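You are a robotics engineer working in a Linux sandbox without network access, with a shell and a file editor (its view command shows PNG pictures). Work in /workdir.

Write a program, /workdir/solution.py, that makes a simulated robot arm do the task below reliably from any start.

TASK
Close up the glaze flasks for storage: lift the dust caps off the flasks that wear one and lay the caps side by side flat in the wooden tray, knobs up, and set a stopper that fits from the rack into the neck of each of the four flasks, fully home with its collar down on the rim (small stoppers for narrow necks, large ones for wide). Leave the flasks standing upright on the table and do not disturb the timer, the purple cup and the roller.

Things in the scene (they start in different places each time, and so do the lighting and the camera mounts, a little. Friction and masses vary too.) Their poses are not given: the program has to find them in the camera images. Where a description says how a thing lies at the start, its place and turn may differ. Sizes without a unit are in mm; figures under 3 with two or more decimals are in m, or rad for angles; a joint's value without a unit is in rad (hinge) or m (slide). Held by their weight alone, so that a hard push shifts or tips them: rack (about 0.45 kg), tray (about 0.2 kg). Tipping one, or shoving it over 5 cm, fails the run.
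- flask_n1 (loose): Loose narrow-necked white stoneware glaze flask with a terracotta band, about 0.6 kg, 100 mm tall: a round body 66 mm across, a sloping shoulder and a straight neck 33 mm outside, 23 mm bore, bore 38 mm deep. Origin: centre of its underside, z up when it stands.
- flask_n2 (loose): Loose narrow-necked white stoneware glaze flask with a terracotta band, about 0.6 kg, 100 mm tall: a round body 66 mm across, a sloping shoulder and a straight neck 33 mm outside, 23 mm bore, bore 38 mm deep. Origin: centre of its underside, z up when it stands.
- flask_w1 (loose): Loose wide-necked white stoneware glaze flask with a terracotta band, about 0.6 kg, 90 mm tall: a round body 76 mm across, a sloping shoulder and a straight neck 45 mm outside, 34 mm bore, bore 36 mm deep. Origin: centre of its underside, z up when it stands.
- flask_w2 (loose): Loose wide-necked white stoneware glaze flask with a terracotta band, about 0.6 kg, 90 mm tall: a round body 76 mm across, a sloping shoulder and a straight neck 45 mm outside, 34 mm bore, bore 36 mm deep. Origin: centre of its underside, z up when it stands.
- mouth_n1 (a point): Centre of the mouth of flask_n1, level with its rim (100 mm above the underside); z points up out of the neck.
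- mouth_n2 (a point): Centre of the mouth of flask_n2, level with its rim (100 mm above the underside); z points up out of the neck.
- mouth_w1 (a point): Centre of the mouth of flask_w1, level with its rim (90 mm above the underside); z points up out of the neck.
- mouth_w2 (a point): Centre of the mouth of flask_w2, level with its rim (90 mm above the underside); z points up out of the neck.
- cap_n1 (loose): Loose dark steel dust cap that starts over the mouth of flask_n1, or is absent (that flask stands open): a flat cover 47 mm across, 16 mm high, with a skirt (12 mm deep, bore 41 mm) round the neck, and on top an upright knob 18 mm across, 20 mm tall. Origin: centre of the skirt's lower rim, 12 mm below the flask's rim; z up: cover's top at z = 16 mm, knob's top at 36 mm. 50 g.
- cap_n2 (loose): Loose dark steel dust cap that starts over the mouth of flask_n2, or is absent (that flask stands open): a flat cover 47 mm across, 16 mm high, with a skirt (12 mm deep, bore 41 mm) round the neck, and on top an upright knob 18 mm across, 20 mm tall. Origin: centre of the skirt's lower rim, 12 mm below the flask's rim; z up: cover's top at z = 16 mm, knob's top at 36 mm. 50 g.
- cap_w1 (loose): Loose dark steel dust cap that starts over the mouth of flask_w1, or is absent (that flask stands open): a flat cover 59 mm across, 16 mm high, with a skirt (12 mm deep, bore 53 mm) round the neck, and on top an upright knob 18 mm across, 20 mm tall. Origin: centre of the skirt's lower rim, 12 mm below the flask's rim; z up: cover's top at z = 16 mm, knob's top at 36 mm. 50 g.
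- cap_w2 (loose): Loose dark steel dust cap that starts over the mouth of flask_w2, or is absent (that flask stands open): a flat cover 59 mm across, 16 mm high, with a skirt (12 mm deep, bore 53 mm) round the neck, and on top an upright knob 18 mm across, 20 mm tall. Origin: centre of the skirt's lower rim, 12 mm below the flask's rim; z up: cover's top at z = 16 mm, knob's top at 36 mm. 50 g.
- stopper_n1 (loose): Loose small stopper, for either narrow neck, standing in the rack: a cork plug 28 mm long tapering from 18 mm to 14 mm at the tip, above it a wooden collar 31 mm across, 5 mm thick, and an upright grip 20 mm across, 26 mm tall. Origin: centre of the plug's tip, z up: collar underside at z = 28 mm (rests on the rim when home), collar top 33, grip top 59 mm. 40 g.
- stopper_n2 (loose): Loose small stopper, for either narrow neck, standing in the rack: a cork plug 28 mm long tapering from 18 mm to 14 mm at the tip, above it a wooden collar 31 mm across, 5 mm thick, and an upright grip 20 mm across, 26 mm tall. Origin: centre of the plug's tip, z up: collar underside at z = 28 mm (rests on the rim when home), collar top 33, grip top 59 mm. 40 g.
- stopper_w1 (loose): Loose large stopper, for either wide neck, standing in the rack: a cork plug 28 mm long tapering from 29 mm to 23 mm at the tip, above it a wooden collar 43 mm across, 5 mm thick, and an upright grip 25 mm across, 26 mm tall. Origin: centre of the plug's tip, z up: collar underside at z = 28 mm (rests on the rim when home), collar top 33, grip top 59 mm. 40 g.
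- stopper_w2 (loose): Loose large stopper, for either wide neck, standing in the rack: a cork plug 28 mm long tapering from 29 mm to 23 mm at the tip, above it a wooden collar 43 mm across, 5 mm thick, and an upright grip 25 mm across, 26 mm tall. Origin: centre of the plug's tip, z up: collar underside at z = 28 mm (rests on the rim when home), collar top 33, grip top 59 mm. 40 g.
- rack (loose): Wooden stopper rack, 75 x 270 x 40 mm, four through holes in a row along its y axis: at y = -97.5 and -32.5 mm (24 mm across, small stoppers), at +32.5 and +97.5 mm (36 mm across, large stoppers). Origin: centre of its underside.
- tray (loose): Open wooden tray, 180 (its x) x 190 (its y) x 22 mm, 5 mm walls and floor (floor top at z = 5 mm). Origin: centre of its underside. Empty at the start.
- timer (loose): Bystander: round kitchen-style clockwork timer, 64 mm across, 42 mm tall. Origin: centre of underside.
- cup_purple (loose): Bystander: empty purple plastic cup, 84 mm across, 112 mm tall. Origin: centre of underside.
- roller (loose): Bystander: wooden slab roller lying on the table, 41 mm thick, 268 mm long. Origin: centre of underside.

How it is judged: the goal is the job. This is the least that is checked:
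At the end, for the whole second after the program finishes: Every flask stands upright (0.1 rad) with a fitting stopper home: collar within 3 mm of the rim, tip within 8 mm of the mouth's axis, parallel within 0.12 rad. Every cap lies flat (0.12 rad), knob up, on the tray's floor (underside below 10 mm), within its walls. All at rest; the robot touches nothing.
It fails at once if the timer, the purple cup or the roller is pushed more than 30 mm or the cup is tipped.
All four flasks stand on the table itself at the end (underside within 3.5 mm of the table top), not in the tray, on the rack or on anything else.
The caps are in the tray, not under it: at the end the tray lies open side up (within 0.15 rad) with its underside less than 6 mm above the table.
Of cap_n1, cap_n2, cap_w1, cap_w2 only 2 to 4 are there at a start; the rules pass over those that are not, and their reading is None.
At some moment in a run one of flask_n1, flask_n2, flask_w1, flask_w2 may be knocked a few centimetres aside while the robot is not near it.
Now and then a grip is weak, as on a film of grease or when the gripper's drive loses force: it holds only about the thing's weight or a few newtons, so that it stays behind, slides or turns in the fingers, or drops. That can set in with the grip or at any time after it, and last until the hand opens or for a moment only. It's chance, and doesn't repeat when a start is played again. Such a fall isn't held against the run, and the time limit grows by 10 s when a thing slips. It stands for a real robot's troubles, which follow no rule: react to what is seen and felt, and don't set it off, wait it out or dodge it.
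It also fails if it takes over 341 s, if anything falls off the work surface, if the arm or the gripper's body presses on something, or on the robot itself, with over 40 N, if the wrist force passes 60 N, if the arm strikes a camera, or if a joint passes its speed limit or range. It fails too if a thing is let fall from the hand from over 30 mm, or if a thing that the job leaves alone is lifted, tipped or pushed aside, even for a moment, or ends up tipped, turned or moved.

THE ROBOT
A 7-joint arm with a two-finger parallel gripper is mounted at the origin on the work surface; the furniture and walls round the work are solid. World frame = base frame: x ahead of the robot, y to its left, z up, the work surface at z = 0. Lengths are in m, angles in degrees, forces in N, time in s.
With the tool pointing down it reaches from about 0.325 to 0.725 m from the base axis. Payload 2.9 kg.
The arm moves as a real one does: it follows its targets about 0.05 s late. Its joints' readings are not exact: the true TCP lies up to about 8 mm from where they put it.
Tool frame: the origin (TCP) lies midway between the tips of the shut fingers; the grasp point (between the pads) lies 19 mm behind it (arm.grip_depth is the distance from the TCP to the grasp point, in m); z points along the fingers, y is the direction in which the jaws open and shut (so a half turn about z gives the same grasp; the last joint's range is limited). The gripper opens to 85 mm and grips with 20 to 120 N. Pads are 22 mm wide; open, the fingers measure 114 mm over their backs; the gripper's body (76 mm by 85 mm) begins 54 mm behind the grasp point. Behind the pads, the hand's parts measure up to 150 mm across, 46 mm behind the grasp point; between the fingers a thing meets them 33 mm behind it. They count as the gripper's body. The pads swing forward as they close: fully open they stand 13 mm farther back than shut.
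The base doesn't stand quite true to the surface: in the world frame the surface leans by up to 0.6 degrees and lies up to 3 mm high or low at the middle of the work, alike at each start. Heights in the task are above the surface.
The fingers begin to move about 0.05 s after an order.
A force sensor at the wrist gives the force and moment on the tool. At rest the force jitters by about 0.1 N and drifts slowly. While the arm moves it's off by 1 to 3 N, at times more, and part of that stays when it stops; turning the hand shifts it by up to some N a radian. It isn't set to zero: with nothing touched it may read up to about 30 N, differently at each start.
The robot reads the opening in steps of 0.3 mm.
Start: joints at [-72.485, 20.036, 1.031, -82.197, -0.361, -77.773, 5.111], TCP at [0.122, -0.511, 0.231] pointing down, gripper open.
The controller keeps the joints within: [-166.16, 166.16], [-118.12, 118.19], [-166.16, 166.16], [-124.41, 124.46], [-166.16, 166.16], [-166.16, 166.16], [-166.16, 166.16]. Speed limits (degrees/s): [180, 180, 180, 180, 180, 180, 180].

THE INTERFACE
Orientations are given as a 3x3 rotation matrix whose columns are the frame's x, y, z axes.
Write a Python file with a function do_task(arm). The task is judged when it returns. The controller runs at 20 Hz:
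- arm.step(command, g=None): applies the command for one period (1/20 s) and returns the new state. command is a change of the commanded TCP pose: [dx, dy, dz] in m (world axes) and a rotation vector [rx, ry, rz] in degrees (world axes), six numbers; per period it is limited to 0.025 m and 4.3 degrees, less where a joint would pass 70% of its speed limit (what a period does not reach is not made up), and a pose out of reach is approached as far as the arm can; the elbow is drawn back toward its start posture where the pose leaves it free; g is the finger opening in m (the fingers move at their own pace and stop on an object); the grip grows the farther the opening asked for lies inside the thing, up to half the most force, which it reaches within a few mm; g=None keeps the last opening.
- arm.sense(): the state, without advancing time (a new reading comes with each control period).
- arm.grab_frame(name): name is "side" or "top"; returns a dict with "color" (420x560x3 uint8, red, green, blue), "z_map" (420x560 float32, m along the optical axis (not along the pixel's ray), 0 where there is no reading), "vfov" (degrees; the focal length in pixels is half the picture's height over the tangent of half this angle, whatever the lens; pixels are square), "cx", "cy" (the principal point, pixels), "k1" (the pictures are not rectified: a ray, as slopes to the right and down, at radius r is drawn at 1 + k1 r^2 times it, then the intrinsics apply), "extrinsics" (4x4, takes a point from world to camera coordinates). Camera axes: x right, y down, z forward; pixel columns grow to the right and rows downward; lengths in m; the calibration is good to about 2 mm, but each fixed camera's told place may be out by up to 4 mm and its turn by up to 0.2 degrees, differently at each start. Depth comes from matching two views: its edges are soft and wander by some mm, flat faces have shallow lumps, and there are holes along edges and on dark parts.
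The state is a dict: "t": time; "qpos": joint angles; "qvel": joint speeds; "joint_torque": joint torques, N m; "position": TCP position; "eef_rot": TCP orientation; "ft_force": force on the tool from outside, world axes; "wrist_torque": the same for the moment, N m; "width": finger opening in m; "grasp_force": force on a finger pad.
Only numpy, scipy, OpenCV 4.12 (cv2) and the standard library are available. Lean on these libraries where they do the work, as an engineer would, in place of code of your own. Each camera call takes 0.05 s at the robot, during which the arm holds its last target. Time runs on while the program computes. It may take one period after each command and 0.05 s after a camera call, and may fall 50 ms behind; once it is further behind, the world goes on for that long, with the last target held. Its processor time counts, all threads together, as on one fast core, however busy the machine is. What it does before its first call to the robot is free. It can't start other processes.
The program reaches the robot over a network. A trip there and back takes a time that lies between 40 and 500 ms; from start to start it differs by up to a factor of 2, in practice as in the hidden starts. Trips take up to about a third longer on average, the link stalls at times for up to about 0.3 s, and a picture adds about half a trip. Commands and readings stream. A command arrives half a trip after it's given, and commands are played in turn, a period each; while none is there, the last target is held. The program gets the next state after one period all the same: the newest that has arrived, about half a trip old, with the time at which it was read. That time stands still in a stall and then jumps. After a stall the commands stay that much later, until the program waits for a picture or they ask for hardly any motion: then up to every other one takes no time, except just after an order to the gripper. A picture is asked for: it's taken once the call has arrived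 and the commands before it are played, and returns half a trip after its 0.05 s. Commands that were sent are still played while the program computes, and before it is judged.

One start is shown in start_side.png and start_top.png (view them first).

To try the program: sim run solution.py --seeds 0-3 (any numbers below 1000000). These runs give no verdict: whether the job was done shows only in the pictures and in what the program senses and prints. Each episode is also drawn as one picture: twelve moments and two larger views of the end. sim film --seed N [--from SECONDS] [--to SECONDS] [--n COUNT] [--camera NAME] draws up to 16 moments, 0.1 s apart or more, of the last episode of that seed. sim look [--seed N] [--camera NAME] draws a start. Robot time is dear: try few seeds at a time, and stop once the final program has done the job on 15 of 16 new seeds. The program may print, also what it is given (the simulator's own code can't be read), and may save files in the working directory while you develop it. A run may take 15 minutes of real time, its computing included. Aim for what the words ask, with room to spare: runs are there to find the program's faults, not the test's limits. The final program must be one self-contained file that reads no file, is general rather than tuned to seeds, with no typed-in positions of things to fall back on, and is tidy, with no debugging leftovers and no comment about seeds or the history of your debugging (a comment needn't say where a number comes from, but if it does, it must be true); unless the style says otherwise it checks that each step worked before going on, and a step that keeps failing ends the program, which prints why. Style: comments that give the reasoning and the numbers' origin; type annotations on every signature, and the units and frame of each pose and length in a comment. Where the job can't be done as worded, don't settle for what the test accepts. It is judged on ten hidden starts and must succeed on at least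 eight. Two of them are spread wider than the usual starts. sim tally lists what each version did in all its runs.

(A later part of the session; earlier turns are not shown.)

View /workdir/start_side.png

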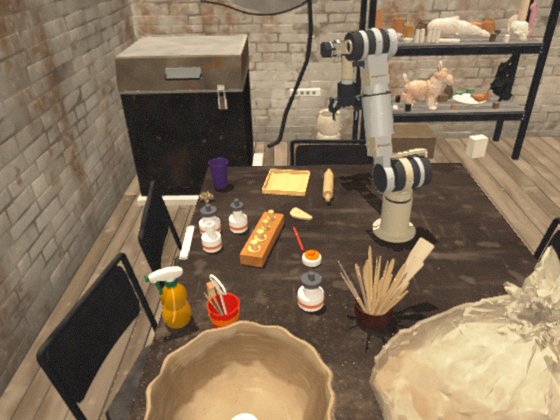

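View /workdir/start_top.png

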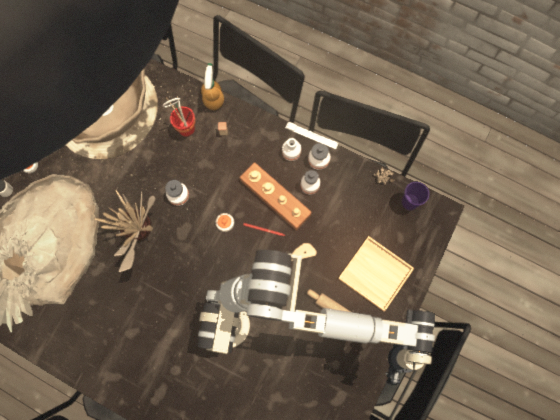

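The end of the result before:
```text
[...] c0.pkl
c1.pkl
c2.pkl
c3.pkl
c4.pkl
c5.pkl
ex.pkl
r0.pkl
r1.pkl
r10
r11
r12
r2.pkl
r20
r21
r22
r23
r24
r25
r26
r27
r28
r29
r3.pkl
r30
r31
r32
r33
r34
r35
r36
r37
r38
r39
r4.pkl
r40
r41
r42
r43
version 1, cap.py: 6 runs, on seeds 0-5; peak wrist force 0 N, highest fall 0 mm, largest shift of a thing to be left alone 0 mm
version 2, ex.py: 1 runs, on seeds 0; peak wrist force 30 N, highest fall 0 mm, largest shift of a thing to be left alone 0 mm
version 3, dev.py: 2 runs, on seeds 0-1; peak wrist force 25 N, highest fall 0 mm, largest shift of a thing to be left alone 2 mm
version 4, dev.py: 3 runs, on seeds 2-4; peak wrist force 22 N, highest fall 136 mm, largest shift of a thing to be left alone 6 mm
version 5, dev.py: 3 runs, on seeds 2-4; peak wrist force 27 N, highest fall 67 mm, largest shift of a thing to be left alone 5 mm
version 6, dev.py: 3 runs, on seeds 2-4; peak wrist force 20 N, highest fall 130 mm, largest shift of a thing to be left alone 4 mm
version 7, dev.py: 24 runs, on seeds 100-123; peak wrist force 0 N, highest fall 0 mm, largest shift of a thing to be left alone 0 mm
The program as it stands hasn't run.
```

```bash
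cd /workdir && cat -n solution.py | sed -n 283,371p
```

```bash
cd /workdir && cat -n solution.py | sed -n 620,1000p
```

```bash
cd /workdir && cat -n solution.py | sed -n 1000,1400p
```

```text
   283	        backdrop: an earlier view without the thing; with none the background is taken as plain.
   284	        Returns the parameters, the misfit per pixel, and the colours (background, then faces).
   285	        """
   286	        n = int(2 * radius * self.focal / np.linalg.norm(middle - self.eye)) + 1
   287	        corner = np.round(self.project(middle) - n / 2)
   288	        inside = np.hypot(*(np.indices((n, n)) - (n - 1) / 2)).ravel() < n / 2
   289	        seen, behind = (cv2.getRectSubPix(view.color, (n, n), tuple(corner + (n - 1) / 2))
   290	                        .reshape(-1, 3)[inside] for view in (self, backdrop or self))
   291	        pattern = behind - behind.mean(0) if backdrop else 0.0
   292	        coarse = np.arange(n * FINE) // FINE
   293	        pixel_of = coarse[:, None] * n + coarse
   294	        outlier = 15.0  # grey levels; about the grain of the table top
   295	
   296	        def paint(change: Array) -> tuple[Array, Array]:
   297	            """The faces' colours and what they leave unexplained."""
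   298	            faces = draw(guess + change)
   299	            labels = np.zeros(pixel_of.shape, np.uint8)
   300	            for label, face in enumerate(faces, 1):
   301	                points = np.round(((face - corner + 0.5) * FINE - 0.5) * 16).astype(np.int32)
   302	                cv2.fillConvexPoly(labels, cv2.convexHull(points), label, shift=4)
   303	            k = len(faces) + 1
   304	            share = np.bincount((pixel_of * k + labels).ravel(), minlength=n * n * k) / FINE ** 2
   305	            share = cv2.GaussianBlur(share.reshape(n, n, k), (0, 0), 0.6)  # the lens's blur
   306	            share, weight = share.reshape(-1, k)[inside], np.ones(len(seen))
   307	            plain = seen - share[:, :1] * pattern
   308	            for _ in range(3):  # reweighted; the small ridge term covers hidden faces
   309	                lhs = share.T * weight
   310	                colors = np.linalg.solve(lhs @ share + 0.05 * np.eye(k),
   311	                                         lhs @ plain + 0.05 * seen.mean(0))
   312	                miss = plain - share @ colors
   313	                weight = 1 / np.sqrt(1 + (miss ** 2).mean(1) / outlier ** 2)
   314	            return colors, miss.ravel()
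   315	
   316	        def slopes(change: Array) -> Array:
   317	            """The Jacobian, by steps large enough to show in the drawing."""
   318	            return np.array([(paint(change + d)[1] - paint(change - d)[1]) / (2 * d.sum())
   319	                             for d in np.diag(steps)]).T
   320	
   321	        # The first loss pulls the model in from afar; the second ignores bright neighbours.
   322	        change = np.zeros(len(steps))
   323	        for loss, rounds in (("soft_l1", 7), ("cauchy", 4)):
   324	            best = optimize.least_squares(lambda c: paint(c)[1], change, slopes, loss=loss,
   325	                                          f_scale=outlier, x_scale=4 * np.array(steps),
   326	                                          max_nfev=rounds, ftol=3e-3)
   327	            change = best.x
   328	        return guess + change, best.cost / len(seen), paint(change)[0]
   329	
   330	    def height_misfit(self, piece: Piece, floor: float, spot: Array) -> float:
   331	        """The mean square gap between the heights seen round spot and those the piece gives."""
   332	        n = 19  # pixels: about a stopper's length
   333	        corner = np.round(self.project(spot)) - n // 2
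   334	        across = np.linalg.svd(piece.axis[None])[2][1:]
   335	        disc = np.array([(r * np.cos(a), r * np.sin(a)) for r in np.linspace(0.1, 1, 10)
   336	                         for a in np.linspace(0, 2 * np.pi, int(64 * r))]) @ across
   337	        slices = np.vstack([np.linspace(part[:2], part[2:], 14) for part in piece.profile]) * MM
   338	        points = piece.pos + slices[:, :1, None] * piece.axis + slices[:, 1:, None] * disc
   339	        if piece.kind == "cap":  # hollow inside the skirt
   340	            in_wall = slices[:, 1:] * (1 - np.linalg.norm(disc, axis=1)) < SKIRT_WALL
   341	            points = points[(slices[:, :1] > SKIRT) | in_wall]
   342	        points = points.reshape(-1, 3)
   343	        col, row = np.clip(np.round(self.project(points) - corner), -1, n).astype(int).T + 1
   344	        drawn = np.full((n + 2, n + 2), floor)
   345	        np.maximum.at(drawn, (row, col), points[:, 2])
   346	        # The depth's edges are soft and wander by a pixel or two, and it has shallow lumps.
   347	        drawn = cv2.GaussianBlur(drawn, (0, 0), 1.7)[1:-1, 1:-1]
   348	        seen = cv2.getRectSubPix(self.height, (n + 4, n + 4), tuple(corner + n // 2))
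   349	        gaps = (sliding_window_view(seen, (n, n)) - drawn).reshape(-1, n * n)
   350	        gaps -= np.clip(np.median(gaps, 1, keepdims=True), -4 * MM, 4 * MM)
   351	        return float(np.minimum(gaps ** 2, 0.01 ** 2).mean(1).min())  # capped, for neighbours
   352	
   353	
   354	def peaks(points: Array, blur: float, least: float) -> Array:
   355	    """Table-frame spots (z = 0) where the points crowd: at least `least` of them within blur."""
   356	    edges = [np.r_[axis, axis[-1] + CELL] - CELL / 2 for axis in (MAP_X, MAP_Y)]
   357	    count = np.histogram2d(points[:, 0], points[:, 1], edges)[0]
   358	    sigma = blur / CELL
   359	    count = cv2.GaussianBlur(count, (0, 0), sigma) * 2 * np.pi * sigma ** 2
   360	    return MAP[(count == ndimage.maximum_filter(count, int(4 * sigma))) & (count > least)]
   361	
   362	
   363	def fit_flask(view: View, size: Size, spot: Array, rack: Box) -> tuple[float, Flask] | None:
   364	    """Fit a flask of a size near spot (table frame): misfit and flask, if it looks like one."""
   365	    bright = view.bright
   366	    beside = view.box_faces(rack, RACK)  # drawn too, lest its bright top pass for a shoulder
   367	    for state, top in (("open", [(size.rim, size.bore / 2, size.rim, size.bore / 2)]),
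   368	                       ("capped", size.cap(size.rim - SKIRT / MM)),
   369	                       ("stoppered", size.stopper(size.rim - PLUG / MM)[1:])):
   370	        profile = size.flask() + top
   371	        xy, misfit, colors = view.fit(lambda q: beside + view.turned_faces(profile, np.r_[q, 0]),
```

```text
   620	        return Rotation.from_euler("ZY", [self.yaw, self.tilt]).as_matrix() @ DOWN
   621	
   622	    def at(self, pos: Array) -> Pose:
   623	        """The same orientation at another position."""
   624	        return Pose(pos, self.yaw, self.tilt)
   625	
   626	
   627	def bearing(p: Array) -> float:
   628	    """The direction of a point from the base's axis."""
   629	    return float(np.arctan2(p[1], p[0]))
   630	
   631	
   632	class Hand:
   633	    """The arm's motions and senses.  All poses are in the arm frame."""
   634	
   635	    def __init__(self, arm: Any) -> None:
   636	        self.arm = arm
   637	        self.state = arm.sense()
   638	        # Commands are changes of the target, so the target is tracked here.
   639	        self.rot = self.state["eef_rot"]
   640	        self.pose = Pose(self.state["position"], bearing(self.rot[:, 0]))
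   641	        self.start = self.pose
   642	
   643	    def step(self, pose: Pose | None = None, opening: float | None = None) -> dict[str, Any]:
   644	        """Command a pose (None: hold) for one period; returns the newest state."""
   645	        change = np.zeros(6)
   646	        if pose is not None:
   647	            twist = Rotation.from_matrix(pose.rot @ self.rot.T).as_rotvec(degrees=True)
   648	            change = np.r_[pose.pos - self.pose.pos, twist]
   649	            self.pose, self.rot = pose, pose.rot
   650	        self.state = self.arm.step(change, opening)
   651	        return self.state
   652	
   653	    def hold(self, seconds: float) -> list[dict[str, Any]]:
   654	        """Stand still for a time on the robot's clock, which outlasts a stall of the link."""
   655	        until, states = self.state["t"] + seconds - PERIOD / 2, []
   656	        while self.state["t"] < until:
   657	            states.append(self.step())
   658	        return states
   659	
   660	    def move(self, goal: Pose, speed: float = 0.3, opening: float | None = None) -> None:
   661	        """Move smoothly, at a peak speed in m/s, in polar coordinates to stay clear of the base."""
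   662	        ends = np.array([[np.hypot(*p.pos[:2]), bearing(p.pos), p.pos[2], p.yaw, p.tilt]
   663	                         for p in (self.pose, goal)])
   664	        gap = ends[1] - ends[0]
   665	        length = np.linalg.norm(gap[:3] * (1, ends[:, 0].max(), 1))
   666	        # The cubic ease peaks at 1.5 times its mean speed and accelerates by 6 length / time^2,
   667	        # held here to 1 m/s^2.
   668	        seconds = max(1.5 * length / speed, 1.5 * np.hypot(*gap[3:]) / TURN_SPEED,
   669	                      np.sqrt(6 * length))
   670	        for u in np.linspace(0, 1, int(seconds / PERIOD) + 2)[1:]:
   671	            r, angle, z, yaw, tilt = ends[0] + gap * u * u * (3 - 2 * u)
   672	            self.step(Pose(np.array([r * np.cos(angle), r * np.sin(angle), z]), yaw, tilt), opening)
   673	
   674	    def rise(self, z: float = TRAVEL_Z, speed: float = 0.2) -> None:
   675	        """Go straight up to z."""
   676	        if self.pose.pos[2] < z:
   677	            self.move(self.pose.at(np.r_[self.pose.pos[:2], z]), speed)
   678	
   679	    def travel(self, goal: Pose, opening: float | None = None) -> None:
   680	        """Go up and across to above the goal, upright on the way, where the reach is known."""
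   681	        self.rise()
   682	        above = np.r_[goal.pos[:2], TRAVEL_Z]
   683	        if self.pose.tilt:
   684	            self.move(Pose(self.pose.pos, self.pose.yaw))
   685	        self.move(Pose(above, goal.yaw), 0.36, opening)
   686	        if goal.tilt:
   687	            self.move(goal.at(above))
   688	
   689	    def rest(self) -> None:
   690	        """Wait until the arm has stopped: it creeps for up to a second after a move."""
   691	        self.hold(0.15)
   692	        for _ in range(10):
   693	            before = self.state["position"]
   694	            self.hold(0.2)
   695	            if np.linalg.norm(self.state["position"] - before) < 0.25 * MM:
   696	                break
   697	
   698	    def settle(self) -> None:
   699	        """Bring the arm to rest on its target, making up for motion the controller dropped."""
   700	        goal = self.pose
   701	        for _ in range(4):
   702	            self.rest()
   703	            twist = Rotation.from_matrix(goal.rot @ self.state["eef_rot"].T).magnitude()
   704	            if np.linalg.norm(goal.pos - self.state["position"]) < 0.7 * MM and twist < 0.005:
   705	                return
   706	            self.pose, self.rot = goal.at(self.state["position"]), self.state["eef_rot"]
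   707	            self.move(goal, 0.1)
   708	        if np.linalg.norm(goal.pos - self.state["position"]) > 0.01:
   709	            raise StepFailed("the arm does not reach its target")
   710	
   711	    def lower(self, z: float, speed: float = FEEL_SPEED) -> float | None:
   712	        """Go straight down to z unless something is touched; returns the TCP's z at the touch."""
   713	        zero = np.mean([s["ft_force"][2] for s in self.hold(0.1)])
   714	        deadline = self.state["t"] + 4 + 3 * abs(self.pose.pos[2] - z) / speed
   715	        waits = 0
   716	        while waits < 6:  # the readings lag, so a touch may be told after the last command
   717	            if self.state["t"] > deadline:
   718	                raise StepFailed("the arm does not follow downward")
   719	            # Never lead the readings by more than 0.35 s of travel, even if the link stalls.
   720	            next_z = max(z, self.pose.pos[2] - speed * PERIOD,
   721	                         min(self.pose.pos[2], self.state["position"][2] - 0.35 * speed - MM))
   722	            waits += next_z == z
   723	            state = self.step(self.pose.at(np.r_[self.pose.pos[:2], next_z]))
   724	            if state["ft_force"][2] - zero > TOUCH:
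   725	                # The controller presses ever harder while its target lies beyond the contact.
   726	                touched = float(state["position"][2])
   727	                self.step(self.pose.at(np.r_[self.pose.pos[:2], touched + MM]))
   728	                self.hold(0.25)
   729	                return touched
   730	        return None
   731	
   732	    def set_fingers(self, opening: float) -> None:
   733	        """Order an opening and wait until the fingers have stopped."""
   734	        self.step(opening=opening)
   735	        self.hold(0.35)
   736	        for _ in range(12):
   737	            before = self.state["width"]
   738	            self.hold(0.1)
   739	            if abs(self.state["width"] - before) < 0.5 * MM:
   740	                break
   741	
   742	    def grip(self, across: float) -> None:
   743	        """Close on a thing of a known width, far enough inside it for the full force."""
   744	        self.set_fingers(across - 9 * MM)
   745	
   746	    def holds(self, across: float) -> bool:
   747	        """Whether a thing of this width is between the pads, which give by up to 3 mm."""
   748	        return -6 * MM < self.state["width"] - across < 3 * MM
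   749	
   750	    def check_grip(self, across: float) -> None:
   751	        """Fail unless a thing of this width is still between the pads."""
   752	        if not self.holds(across):
   753	            raise StepFailed("the thing has slipped out of the fingers")
   754	
   755	    def feel(self, across: float, opening: float, speed: float, force: float) -> float:
   756	        """Close at speed (m/s) round a standing cylinder until a pad feels force, then open again.
   757	
   758	        Returns its centre's distance from the TCP along the tool's y.  A flask gives way at about
   759	        2 N, so only the fingers move: at rest the force sensor is good to 0.1 N.
   760	        """
   761	        jaws = self.pose.rot[:, 1]
   762	        zero = np.mean([s["ft_force"] @ jaws for s in self.hold(0.25)])
   763	        order = opening
   764	        while self.state["grasp_force"] < force:
   765	            if order < across - 8 * MM:
   766	                raise StepFailed("the fingers find no flask")
   767	            order = max(order - speed * PERIOD, min(order, self.state["width"] - 0.35 * speed))
   768	            self.step(opening=order)
   769	        width = self.state["width"]
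   770	        pushes = [self.state["ft_force"] @ jaws]
   771	        pushes += [self.step(opening=opening)["ft_force"] @ jaws for _ in range(3)]
   772	        self.hold(0.3)
   773	        return float(np.sign(np.mean(pushes) - zero) * max(width - across, 0) / 2)
   774	
   775	
   776	def pad_setback(opening: float) -> float:
   777	    """How far the fingertips stand behind the TCP: they swing back by 13 mm at 85 mm."""
   778	    return 0.013 * (opening / 0.085) ** 2.5
   779	
   780	
   781	def in_reach(pose: Pose) -> bool:
   782	    """Whether the elbow allows a pose and the way down to it.
   783	
   784	    From a fit to the joint readings: the shoulder is 0.228 m high, the wrist 0.313 m behind the
   785	    TCP, and their distance 0.38 m with the elbow at its limit and 0.81 m with it straight.
   786	    """
   787	    wrists = np.array([pose.pos, np.r_[pose.pos[:2], TRAVEL_Z]]) - 0.313 * pose.rot[:, 2]
   788	    spans = np.linalg.norm(wrists - 0.228 * UP, axis=1)
   789	    return bool(spans.min() > 0.40 and spans.max() < 0.79)
   790	
   791	
   792	def clearance(obstacles: Array, pose: Pose, opening: float) -> float:
   793	    """The gap between the hand at a pose and the nearest obstacle, both in one frame."""
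   794	    local = (obstacles - pose.pos) @ pose.rot
   795	    x, y, behind = abs(local[:, 0]), abs(local[:, 1]), -local[:, 2]
   796	    # Blocks that reach back from a distance behind the TCP, with their half widths in x and y:
   797	    # fingertips, finger links, knuckles, body (from the task's figures) and the wrist (a guess).
   798	    blocks = ((0, 0.011, opening / 2 + 0.015), (0.03, 0.02, opening / 2 + 0.028),
   799	              (0.052, 0.02, 0.075), (0.073, 0.038, 0.043), (0.15, 0.05, 0.05), (0.24, 0.1, 0.1))
   800	    return min(np.max([start - behind, x - half_x, y - half_y], 0).min(initial=1.0)
   801	               for start, half_x, half_y in blocks)
   802	
   803	
   804	class Alignment:
   805	    """What to add to a table-frame point to get the arm frame, as learnt by touch.
   806	
   807	    The horizontal part is a Gaussian process with three terms: the camera's error shifts the
   808	    whole picture (6 mm), the joint readings' error turns with the arm's bearing (5 mm), and a
   809	    small rest (1.5 mm) changes over some 0.3 m.  The first two sizes follow the task's figures.
   810	    """
   811	
   812	    def __init__(self) -> None:
   813	        self.plane: Array | None = None  # the table top in the arm frame: z = a x + b y + c
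   814	        self.levelled = False  # whether that plane's height has been felt yet
   815	        # Places and shifts are x + iy, so that a turn is a product.
   816	        self.spots: list[complex] = []
   817	        self.shifts: list[complex] = []
   818	        self.errors: list[float] = []
   819	
   820	    def add(self, seen: Array, felt: Array, error: float) -> None:
   821	        """Record that a thing seen at a table-frame point was felt at an arm-frame point."""
   822	        self.spots.append(complex(*seen[:2]))
   823	        self.shifts.append(complex(*(felt - seen)[:2]))
   824	        self.errors.append(error)
   825	
   826	    def predict(self, p: Array) -> tuple[Array, float]:
   827	        """The horizontal shift at a table-frame point, and its standard deviation on each axis."""
   828	        spots = np.array([complex(*p[:2]), *self.spots])
   829	        ways = spots / abs(spots)
   830	        cov = ((6 * MM) ** 2 + (5 * MM) ** 2 * np.outer(ways, ways.conj())
   831	               + (1.5 * MM) ** 2 * np.exp(-(abs(spots[:, None] - spots) / 0.3) ** 2 / 2))
   832	        weights = cov[0, 1:] @ np.linalg.inv(cov[1:, 1:] + np.diag(np.square(self.errors)))
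   833	        shift, variance = weights @ self.shifts, cov[0, 0] - weights @ cov[1:, 0]
   834	        return np.array([shift.real, shift.imag]), float(np.sqrt(variance.real))
   835	
   836	    def to_arm(self, pose: Pose) -> Pose:
   837	        """A table-frame pose in the arm frame."""
   838	        p = pose.pos
   839	        return pose.at(p + np.r_[self.predict(p)[0], self.plane @ (p[0], p[1], 1)])
   840	
   841	
   842	# ---------------------------------------------------------------------------------------------
   843	# The job
   844	# ---------------------------------------------------------------------------------------------
   845	
   846	TIP_GAP = 5 * MM  # fingertips stay this far above a cover or collar: the heights are good to 3 mm
   847	JAW_ROOM = 26 * MM  # the fingers come down this much wider than the thing to be taken
   848	LET_GO = 16 * MM  # and open by this much to leave it
   849	ROOMY = 0.02  # more clearance than this is no reason to turn the hand further
   850	SLOT = 0.04  # caps go this far off the tray's centre lines: wide ones 21 mm apart, 15 from a wall
   851	FIRM = 35.0  # N on a pad; a sound grip shows about 60
   852	# The hand's greatest tilt as it sets a piece down.  A cap is held low, where the fingertips would
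   853	# meet the table; a stopper is held high enough that only the wrist sets a limit.
   854	MOST_TILT = {"cap": np.radians(50), "stopper": np.radians(72)}
   855	
   856	
   857	@dataclass
   858	class Grasp:
   859	    """A way to hold a piece."""
   860	    piece: Piece  # as it lies before it is taken
   861	    pose: Pose  # the TCP's as it takes it, table frame
   862	    across: float  # the piece's width between the pads
   863	    approach: float  # from this far above the pose the fingers could meet the piece
   864	    upright_tilt: float = 0.0  # the hand's tilt at which the piece is upright; infinite if none
   865	
   866	    @property
   867	    def held(self) -> Array:
   868	        """The piece's middle in the tool frame."""
   869	        return (self.piece.middle - self.pose.pos) @ self.pose.rot
   870	
   871	
   872	class Job:
   873	    """The steps of the task."""
   874	
   875	    def __init__(self, arm: Any) -> None:
   876	        self.arm, self.hand, self.align = arm, Hand(arm), Alignment()
   877	        self.first: Scene | None = None
   878	        self.scene: Scene | None = None
   879	
   880	    def report(self, text: str) -> None:
   881	        """Print a line of the run's account."""
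   882	        print(f"{self.hand.state['t']:5.1f} s  {text}")
   883	
   884	    # ----- Looking -----
   885	
   886	    def survey(self) -> None:
   887	        """Look at the table with the arm out of the way, where it started."""
   888	        start = self.hand.start
   889	        if self.scene and apart(self.hand.pose.pos, start.pos) < 0.01:
   890	            self.hand.hold(2.0)  # a second look: by then the elbow has swung back out of the view
   891	        elif self.scene:
   892	            self.hand.travel(start)
   893	        # The side view goes first: a flask knocked between the two then shows as moved later.
   894	        side = View([self.arm.grab_frame("side")], self.first and self.first.side.plane)
   895	        top = View([self.arm.grab_frame("top") for _ in range(3)],
   896	                   self.first and self.first.top.plane)
   897	        self.scene = read_scene(top, side, self.first)
   898	        self.first = self.first or copy.copy(self.scene)
   899	        self.hand.step()
   900	
   901	    def check_flasks(self) -> None:
   902	        """Fail if a flask has left its place.  The side camera sees in under the raised hand."""
   903	        depth, side = self.arm.grab_frame("side")["z_map"], self.scene.side
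   904	        farther = depth - side.depth
   905	        hidden = ndimage.binary_dilation((farther < -0.08) & (depth > 0), iterations=3)
   906	        low = (side.height > 0.01) & (side.height < 0.06) & (depth > 0) & ~hidden
   907	        for flask in self.scene.flasks:
   908	            body = apart(side.points[low], flask.pos) < flask.size.body / 2 * MM + 8 * MM
   909	            changed = abs(farther[low][body]) > 0.014  # frames differ by about 6 mm anyway
   910	            if changed.sum() > max(0.35 * len(changed), 25):
   911	                raise StepFailed("a flask has moved")
   912	
   913	    # ----- Choosing poses (table frame) -----
   914	
   915	    def obstacles_round(self, pos: Array, own: float) -> Array:
   916	        """The obstacles near pos, less the thing being handled, which lies within own of it."""
   917	        gaps = apart(self.scene.obstacles, pos)
   918	        return self.scene.obstacles[(gaps > own) & (gaps < 0.3)]
   919	
   920	    def best_pose(self, pos: Array, held: Array, opening: float, own: float, tilt: float = 0.0,
   921	                  sweep: float = 0.0) -> tuple[Pose, float]:
   922	        """The roomiest pose that puts the tool-frame point held at pos, and its clearance.
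   923	
   924	        own: as in obstacles_round.  sweep: a turn that the hand will make there, whose middle
   925	        is the pose's yaw.  A tilted pose out of reach has a clearance of -1.
   926	        """
   927	        points = self.obstacles_round(pos, own)
   928	        wrist = self.hand.pose.yaw - bearing(self.hand.pose.pos)
   929	        options = []
   930	        for angle in np.radians(np.arange(-90, 91, 15)):  # well inside the last joint's range
   931	            pose = Pose(pos, bearing(pos) + angle, tilt)
   932	            pose = pose.at(pos - pose.rot @ held)
   933	            room = -1.0 if tilt and not in_reach(pose) else min(
   934	                clearance(points, Pose(pose.pos, pose.yaw + part, tilt), opening)
   935	                for part in np.unique(np.linspace(-sweep / 2, sweep / 2, 5)))
   936	            options.append((min(room, ROOMY) - 0.002 * abs(angle - wrist), pose, room))
   937	        return max(options, key=lambda option: option[0])[1:]
   938	
   939	    def upright_grasp(self, piece: Piece) -> Grasp:
   940	        """Take a knob or grip from straight above."""
   941	        foot, radius, top, _ = np.array(piece.profile[-1]) * MM
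   942	        own = 0.04 if piece.kind == "cap" else 0.03
   943	        pose, room = self.best_pose(piece.pos, (foot + TIP_GAP) * UP, 2 * radius + JAW_ROOM, own)
   944	        if room < -8 * MM:  # more than the smear of the depth's edges accounts for
   945	            raise StepFailed(f"no room for the hand beside a {piece.kind}")
   946	        return Grasp(piece, pose, 2 * radius, top - foot + 2 * MM)
   947	
   948	    def fallen_grasp(self, piece: Piece) -> Grasp | None:
   949	        """Take a fallen piece across its axis, leaning over its top end so as to right it later.
   950	
   951	        A stopper that lies alongside something is taken end to end, only to be moved away.
   952	        """
   953	        stopper = piece.kind == "stopper"
   954	        lying_stopper = stopper and abs(piece.pitch) < 1
   955	        reach = STOPPER_TOP / 2 if stopper else piece.size.cover / 2 * MM
   956	        points = self.obstacles_round(piece.middle, reach + 0.01)  # its own depth is smeared
   957	        floor = float(self.scene.floor(piece.middle))
   958	        options = []
   959	        for end_to_end, lean in product((False, True)[:1 + lying_stopper],
   960	                                        np.radians(np.arange(-45, 46, 7.5))):
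   961	            yaw = piece.heading + end_to_end * np.pi / 2
   962	            yaw = bearing(piece.pos) + (yaw - bearing(piece.pos) + np.pi / 2) % np.pi - np.pi / 2
   963	            pose = Pose(piece.middle, yaw, lean * np.copysign(1, np.cos(piece.heading - yaw)))
   964	            left = np.pi / 2 - piece.pitch - lean  # the tilt the other way that makes it upright
   965	            # The pads (22 mm wide) reach 8 mm past its axis, or as far as the floor lets them.
   966	            centre, bite = piece.middle, 8 * MM
   967	            if end_to_end:
   968	                across, left = STOPPER_TOP, np.inf
   969	            elif lying_stopper:  # by the grip, with a pad's corner 3 mm off the collar
   970	                across = piece.size.grip * MM
   971	                centre = piece.pos + piece.axis * (COLLAR_TOP + 3 * MM + 0.011 * np.sin(left)
   972	                                                   + bite * max(np.cos(left), 0))
   973	            else:
   974	                across = (piece.size.collar if stopper else piece.size.cover) * MM
   975	            bite = min(bite, (centre[2] - floor - 0.011 * abs(np.sin(lean)) - MM) / np.cos(lean))
   976	            pose = pose.at(centre + (bite + pad_setback(across)) * pose.rot[:, 2])
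   977	            room = clearance(points, pose, across + LET_GO)
   978	            if in_reach(pose) and room > 0:
   979	                # Best is a grasp that rights it in one go, with the least tilt at either end.
   980	                one_go = left <= MOST_TILT[piece.kind]
   981	                tilts = max(left, lean) if one_go or not lying_stopper else abs(lean)
   982	                grasp = Grasp(piece, pose, across, 0.035, pose.tilt - np.copysign(
   983	                    left + lean, np.cos(piece.heading - yaw)))
   984	                options.append((one_go, not end_to_end, min(room, 0.006) - 0.01 * tilts, grasp))
   985	        return max(options, key=lambda option: option[:3])[3] if options else None
   986	
   987	    def slots(self) -> list[Array]:
   988	        """The four places for caps on the tray's floor."""
   989	        return [self.scene.tray.at(x, y, TRAY_FLOOR) for x in (-SLOT, SLOT) for y in (-SLOT, SLOT)]
   990	
   991	    def clear_of_others(self, cap: Piece, pos: Array) -> bool:
   992	        """Whether a cap at pos would be clear of all other loose pieces."""
   993	        return all(apart(pos, other.middle) > (cap.size.cover + other.size.cover) / 2 * MM
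   994	                   for other in self.scene.loose if other is not cap)
   995	
   996	    def stowed(self, piece: Piece) -> bool:
   997	        """Whether it is a cap that lies knob up in a slot, clear of the walls and its fellows."""
   998	        return (piece.kind == "cap" and piece.upright and self.clear_of_others(piece, piece.pos)
   999	                and min(apart(piece.pos, slot) for slot in self.slots()) < 0.014)
  1000
```

```text
  1000	
  1001	    def rest_pose(self, grasp: Grasp, spot: Array, tilt: float) -> tuple[Pose, float]:
  1002	        """The pose, at a given tilt, that rests the held piece on a spot; and its clearance."""
  1003	        pitch = (grasp.piece.pitch if tilt == grasp.pose.tilt
  1004	                 else np.pi / 2 - abs(tilt - grasp.upright_tilt))
  1005	        middle = grasp.piece.laid(spot[0], spot[1], 0.0, pitch, spot[2]).middle
  1006	        return self.best_pose(middle, grasp.held, grasp.across + LET_GO, 0.03, tilt)
  1007	
  1008	    def empty_spots(self) -> list[tuple[Array, float]]:
  1009	        """The emptiest patches of table at mid reach, best first, each with its free radius."""
  1010	        view = self.scene.top
  1011	        taken = (abs(view.height) > 0.015) | (view.color.max(2) > view.bright)
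  1012	        ends = [bearing(thing.pos) for thing in (self.scene.tray, *self.scene.flasks)]
  1013	        spots = np.array([turn(angle) @ (r, 0, 0) for r in np.arange(0.44, 0.63, 0.03)
  1014	                          for angle in np.arange(min(ends), max(ends) + 0.3, 0.06)])
  1015	        radii = spatial.KDTree(view.points[taken][:, :2]).query(spots[:, :2])[0]
  1016	        return [(spots[i], radii[i]) for i in np.argsort(-radii)[:12]]
  1017	
  1018	    def table_pose(self, grasp: Grasp, tilt: float) -> Pose:
  1019	        """A pose, at a given tilt, that rests the held piece on an empty patch of the table."""
  1020	        options = [(*self.rest_pose(grasp, spot, tilt), free) for spot, free in self.empty_spots()]
  1021	        pose, room, _ = max(options, key=lambda option: min(option[1], ROOMY) + 0.3 * option[2])
  1022	        if room < 0:
  1023	            raise StepFailed(f"no room on the table to set a {grasp.piece.kind} down")
  1024	        return pose
  1025	
  1026	    def handier_pose(self, grasp: Grasp) -> Pose:
  1027	        """A pose that lays the held stopper down where the hand can right it in one go."""
  1028	        piece = grasp.piece
  1029	        for (spot, _), angle in product(self.empty_spots(), np.radians([90, -90, 45, -45, 0])):
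  1030	            pose = Pose(spot, bearing(spot) + angle, grasp.pose.tilt)
  1031	            moved = piece.laid(spot[0], spot[1], piece.heading + pose.yaw - grasp.pose.yaw,
  1032	                               piece.pitch, 0.0)
  1033	            pose = pose.at(moved.middle - pose.rot @ grasp.held)
  1034	            room = clearance(self.obstacles_round(spot, 0.0), pose, grasp.across + LET_GO)
  1035	            if in_reach(pose) and room > 5 * MM and (later := self.fallen_grasp(moved)):
  1036	                # With a margin, as the stopper rolls a little when it is let go.
  1037	                if abs(later.upright_tilt) < MOST_TILT["stopper"] - 0.1:
  1038	                    return pose
  1039	        raise StepFailed("no room on the table to right a stopper")
  1040	
  1041	    # ----- Aligning camera and arm -----
  1042	
  1043	    def hover(self, goal: Pose, height: float, opening: float | None = None,
  1044	              holding: Grasp | None = None, look: bool = True) -> None:
  1045	        """Come to rest at a height above an arm-frame pose.
  1046	
  1047	        The hand does not come down if it has lost what it is holding, which may now lie below,
  1048	        or if a look shows that a flask has moved.
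  1049	        """
  1050	        self.hand.travel(goal, opening)
  1051	        if look:
  1052	            self.check_flasks()
  1053	        if np.linalg.norm(self.hand.hold(0.15)[-1]["position"] - self.hand.pose.pos) > 0.012:
  1054	            self.hand.settle()
  1055	        if holding:
  1056	            self.hand.check_grip(holding.across)
  1057	        self.hand.move(goal.at(goal.pos + height * UP), 0.2)
  1058	        self.hand.settle()
  1059	
  1060	    def feel_height(self) -> None:
  1061	        """Learn the table's height in the arm frame by touching the tray's floor."""
  1062	        self.align.plane = self.scene.top.plane.copy()
  1063	        floor = self.scene.tray.at(0, 0, TRAY_FLOOR)
  1064	        goal = self.align.to_arm(self.best_pose(floor, np.zeros(3), 0.0, 0.0)[0])
  1065	        self.hover(goal, 0.022, 0.0, look=False)  # arm and camera may each be out by 8 mm
  1066	        touched = self.hand.lower(goal.pos[2] - 0.022)
  1067	        if touched is None:
  1068	            raise StepFailed("the fingers do not find the tray's floor")
  1069	        self.align.plane[2] += touched - goal.pos[2]
  1070	        self.align.levelled = True
  1071	
  1072	    def feel_flask(self, flask: Flask) -> bool:
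  1073	        """Measure a flask's place from two directions at right angles; False if it is hemmed in."""
  1074	        capped = flask.state == "capped"
  1075	        across = (flask.size.cover if capped else flask.size.neck) * MM
  1076	        doubt = self.align.predict(flask.pos)[1]
  1077	        opening = min(across + 2 * (5 * MM + 2 * doubt), 0.085)
  1078	        depth = 0.012 + pad_setback(opening) * 0.7  # the pads come forward as they close
  1079	        middle, room = self.best_pose(flask.mouth, -depth * UP, opening,
  1080	                                      flask.size.body / 2 * MM + 5 * MM, sweep=np.pi / 2)
  1081	        if room < doubt:
  1082	            return False
  1083	        now = self.hand.pose.yaw - bearing(self.hand.pose.pos) + bearing(flask.pos)
  1084	        yaws = sorted(middle.yaw + np.array([-1, 1]) * np.pi / 4, key=lambda y: abs(y - now))
  1085	        goal = self.align.to_arm(Pose(middle.pos, yaws[0]))
  1086	        self.hover(goal, depth + 0.012, opening)
  1087	        if self.hand.lower(goal.pos[2], 0.025) is not None:
  1088	            raise StepFailed("a finger landed on a flask")
  1089	        centre = goal.pos
  1090	        for yaw in yaws:
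  1091	            self.hand.move(Pose(centre, yaw), 0.05)
  1092	            self.hand.rest()
  1093	            off = self.hand.feel(across, opening, 0.012 if doubt > 4 * MM else 0.008,
  1094	                                 0.35 if capped else 0.2)  # a sliding cap shows up to 0.15 N
  1095	            if capped and abs(off) > MM:  # the cap slid until its skirt met the neck
  1096	                off += np.sign(off) * SKIRT_PLAY
  1097	            jaws = self.hand.pose.rot[:, 1]
  1098	            centre = centre + jaws * ((self.hand.state["position"] - centre) @ jaws + off)
  1099	        self.align.add(flask.pos, centre, 3 * MM if capped else 0.7 * MM)
  1100	        return True
  1101	
  1102	    # ----- Handling pieces -----
  1103	
  1104	    def take(self, grasp: Grasp) -> None:
  1105	        """Grip a piece and lift it to travelling height."""
  1106	        opening = min(grasp.across + (JAW_ROOM if grasp.piece.upright else LET_GO), 0.085)
  1107	        goal = self.align.to_arm(grasp.pose)
  1108	        self.hover(goal, grasp.approach, opening)
  1109	        for _ in range(3):
  1110	            # An early touch is the cover of a cap that lies askew, unless it is very early.
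  1111	            touched = self.hand.lower(goal.pos[2], 0.025)
  1112	            if touched is not None and touched > goal.pos[2] + 0.012:
  1113	                raise StepFailed(f"a finger landed on a {grasp.piece.kind}")
  1114	            self.hand.grip(grasp.across)
  1115	            width = self.hand.state["width"]
  1116	            if not grasp.piece.upright and width > grasp.across:
  1117	                grasp.across = width  # caught askew or by the collar, which will do to move it
  1118	            if not self.hand.holds(grasp.across):
  1119	                break
  1120	            # Lift it slowly at first, while it would still fall back into its seat.
  1121	            self.hand.rise(self.hand.pose.pos[2] + 0.01, 0.04)
  1122	            self.hand.hold(0.2)
  1123	            if self.hand.holds(grasp.across) and self.hand.state["grasp_force"] > FIRM:
  1124	                self.hand.rise()
  1125	                return
  1126	            self.report(f"weak grip on a {grasp.piece.kind}: setting it back")
  1127	            self.hand.lower(goal.pos[2], 0.025)
  1128	            if not grasp.piece.upright:  # it may have rolled
  1129	                break
  1130	            self.hand.set_fingers(opening)
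  1131	        self.hand.set_fingers(opening)
  1132	        raise StepFailed(f"no firm grip on a {grasp.piece.kind}")
  1133	
  1134	    def let_go(self, grasp: Grasp) -> None:
  1135	        """Open the fingers and draw them clear."""
  1136	        self.hand.set_fingers(min(grasp.across + LET_GO, 0.085))
  1137	        self.hand.rise()
  1138	
  1139	    def set_down(self, grasp: Grasp, pose: Pose) -> None:
  1140	        """Lower the held piece to about a pose (table frame) until it touches, and leave it."""
  1141	        goal = self.align.to_arm(pose)
  1142	        self.hover(goal, 0.018, holding=grasp, look=False)  # it may have slid down by 15 mm
  1143	        self.hand.check_grip(grasp.across)
  1144	        if self.hand.lower(goal.pos[2] - 0.02) is None:
  1145	            raise StepFailed(f"a {grasp.piece.kind} being set down touches nothing")
  1146	        self.let_go(grasp)
  1147	
  1148	    def insert(self, grasp: Grasp, mouth: Array, look: bool = True) -> bool:
  1149	        """Lower the held stopper into a hole (table frame); let go only once its plug is in."""
  1150	        collar = mouth + (COLLAR_TOP - PLUG) / 2 * UP
  1151	        home = self.align.to_arm(self.best_pose(collar, grasp.held, grasp.across + LET_GO, 0.04)[0])
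  1152	        self.hover(home, PLUG + 0.016, holding=grasp, look=look)
  1153	        # Try round about, first along the pads: the fingers centre a stopper only between them.
  1154	        pattern = ((0, 0), (1, 0), (-1, 0), (0, 1), (0, -1), (2, 0), (-2, 0))
  1155	        for attempt, (x, y) in enumerate(pattern, 1):
  1156	            self.hand.check_grip(grasp.across)
  1157	            if x or y:
  1158	                aside = home.pos + turn(home.yaw) @ (x, y, 0) * 4.5 * MM
  1159	                self.hand.move(home.at(np.r_[aside[:2], self.hand.pose.pos[2]]), 0.05)
  1160	                self.hand.rest()
  1161	            touched = self.hand.lower(home.pos[2] - 0.012)
  1162	            self.hand.check_grip(grasp.across)
  1163	            if touched is None:
  1164	                break
  1165	            # A tip on the rim stops the hand 28 mm early, or 23 if the stopper slides up in the
  1166	            # fingers; a collar on the rim stops it only as early as the stopper has slid down.
  1167	            if touched < home.pos[2] + 0.016:
  1168	                self.let_go(grasp)
  1169	                self.report(f"stopper in on try {attempt}, its collar met the rim "
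  1170	                            f"{(touched - home.pos[2]) / MM:+.1f} mm from the expected height")
  1171	                return True
  1172	            self.hand.rise(max(touched, home.pos[2] + PLUG) + 5 * MM, 0.05)
  1173	        self.hand.rise()
  1174	        return False
  1175	
  1176	    def carry(self, grasp: Grasp, deliver: Callable[[], None]) -> None:
  1177	        """Take a piece and deliver it; if that fails, set it down safely rather than keep it."""
  1178	        self.take(grasp)
  1179	        try:
  1180	            self.hand.check_grip(grasp.across)
  1181	            deliver()
  1182	        except StepFailed:
  1183	            if self.hand.holds(grasp.across):
  1184	                from_rack = any(grasp.piece is stopper for stopper in self.scene.racked)
  1185	                if not (from_rack and self.insert(grasp, grasp.piece.pos + PLUG * UP, look=False)):
  1186	                    self.set_down(grasp, self.table_pose(grasp, grasp.pose.tilt))
  1187	            raise
  1188	
  1189	    def right(self, piece: Piece) -> None:
  1190	        """Turn a fallen piece upright and stand it on the table, to be taken from above later.
  1191	
  1192	        A cap falls onto its skirt from any pitch over 30 degrees, and one that is upside down
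  1193	        takes two goes.  A stopper stands on its tip only if it is upright; where the hand cannot
  1194	        lean far enough over it for that, it is first moved to where it can.
  1195	        """
  1196	        grasp = self.fallen_grasp(piece)
  1197	        if grasp is None:
  1198	            raise StepFailed(f"a fallen {piece.kind} lies where the hand cannot get at it")
  1199	        most = MOST_TILT[piece.kind]
  1200	        if piece.kind == "stopper" and piece.pitch > -1 and abs(grasp.upright_tilt) > most:
  1201	            pose = self.handier_pose(grasp)
  1202	        else:
  1203	            pose = self.table_pose(grasp, float(np.clip(grasp.upright_tilt, -most, most)))
  1204	        self.report(f"picking up a fallen {piece.kind}")
  1205	        self.carry(grasp, lambda: self.set_down(grasp, pose))
  1206	
  1207	    def stow_cap(self, cap: Piece) -> None:
  1208	        """Take an upright cap to the roomiest free slot of the tray."""
  1209	        grasp = self.upright_grasp(cap)
  1210	        free = [slot for slot in self.slots() if self.clear_of_others(cap, slot)]
  1211	        if not free:
  1212	            raise StepFailed("the tray has no room for another cap")
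  1213	        slot = max(free, key=lambda spot: self.rest_pose(grasp, spot, 0.0)[1])
  1214	        self.carry(grasp, lambda: self.set_down(grasp, self.rest_pose(grasp, slot, 0.0)[0]))
  1215	        others = [piece for piece in self.scene.loose if piece is not cap]
  1216	        self.scene.loose = others + [Piece("cap", cap.size, slot)]
  1217	
  1218	    def close_flask(self, flask: Flask, stopper: Piece) -> None:
  1219	        """Set an upright stopper into a flask's neck."""
  1220	        def deliver() -> None:
  1221	            """Insert it."""
  1222	            if not self.insert(grasp, flask.mouth):
  1223	                raise StepFailed("a stopper does not go into its neck")
  1224	
  1225	        grasp = self.upright_grasp(stopper)
  1226	        self.carry(grasp, deliver)
  1227	
  1228	    # ----- The order of work -----
  1229	
  1230	    def steps_left(self) -> int:
  1231	        """How many caps and stoppers the last survey showed to be out of their places."""
  1232	        caps = sum(self.first.count("cap", size) for size in SIZES)
  1233	        return (caps - sum(self.stowed(piece) for piece in self.scene.loose)
  1234	                + sum(flask.state != "stoppered" for flask in self.scene.flasks))
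  1235	
  1236	    def work(self) -> None:
  1237	        """Do as much as can be done on the strength of the last survey."""
  1238	        scene = self.scene
  1239	        flasks = sorted(scene.flasks, key=lambda f: bearing(f.pos))
  1240	        if not self.align.levelled:
  1241	            self.feel_height()
  1242	        if not self.align.spots:  # an open neck tells the most, a narrow cap leaves more room
  1243	            order = sorted(flasks, key=lambda f: (f.state != "open", f.size.cover))
  1244	            if not any(self.feel_flask(flask) for flask in order):
  1245	                raise StepFailed("no flask stands free enough to be felt")
  1246	
  1247	        # Caps first.  Those astray in the tray go before the rest, as they block slots.
  1248	        caps = [p for p in scene.loose if p.kind == "cap" and not self.stowed(p)]
  1249	        caps.sort(key=lambda cap: apart(cap.pos, scene.tray.pos))
  1250	        caps += [find_cap_on(scene.top, f) for f in flasks if f.state == "capped"]
  1251	        for cap in caps:
  1252	            if not cap.upright:
  1253	                return self.right(cap)
  1254	            self.stow_cap(cap)
  1255	        if caps:
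  1256	            return  # lifting a cap can shift its flask by a millimetre: survey before the stoppers
  1257	
  1258	        bare = [f for f in flasks if f.state == "open"]
  1259	        for flask in sorted(bare, key=lambda f: -self.align.predict(f.pos)[1]):
  1260	            if self.align.predict(flask.pos)[1] > 1.4 * MM:  # a third of a small plug's play
  1261	                self.feel_flask(flask)
  1262	        strays = [p for p in scene.loose if p.kind == "stopper"]
  1263	        for stray in strays:
  1264	            if not stray.upright:
  1265	                return self.right(stray)
  1266	        stoppers = scene.racked + strays
  1267	        for flask in reversed(bare):
  1268	            fitting = [s for s in stoppers if s.size is flask.size]
  1269	            if not fitting:
  1270	                raise StepFailed(f"no stopper for a {flask.size.name} neck is to be seen")
  1271	            nearest = min(fitting, key=lambda s: apart(s.pos, flask.pos))
  1272	            self.close_flask(flask, nearest)
  1273	            stoppers = [s for s in stoppers if s is not nearest]
  1274	        if not bare:
  1275	            raise StepFailed("a cap is not to be seen")
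  1276	
  1277	
  1278	def do_task(arm: Any) -> None:
  1279	    """Survey and work in rounds until the job is seen to be done, or the rounds bring nothing."""
  1280	    cv2.setNumThreads(1)  # all threads' time counts, so more of them gain nothing
  1281	    job = Job(arm)
  1282	    fewest, vain_rounds, trouble = np.inf, 0, "the steps bring no progress"
  1283	    while vain_rounds < 5:
  1284	        vain_rounds += 1
  1285	        try:
  1286	            job.survey()
  1287	            left = job.steps_left()
  1288	            job.report(f"survey: {left} caps and stoppers still to place")
  1289	            if left == 0:
  1290	                job.report("done: every flask is stoppered and every cap lies in the tray")
  1291	                return
  1292	            if left < fewest:
  1293	                fewest, vain_rounds = left, 0
  1294	            job.work()
  1295	        except StepFailed as failure:
  1296	            trouble = str(failure)
  1297	            job.report(f"step failed: {trouble}")
  1298	            if job.hand.state["grasp_force"] > FIRM:
  1299	                break  # a piece could not be set down; going on would drop it
  1300	            job.hand.rise()
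  1301	    job.report(f"gave up: {trouble}")
```

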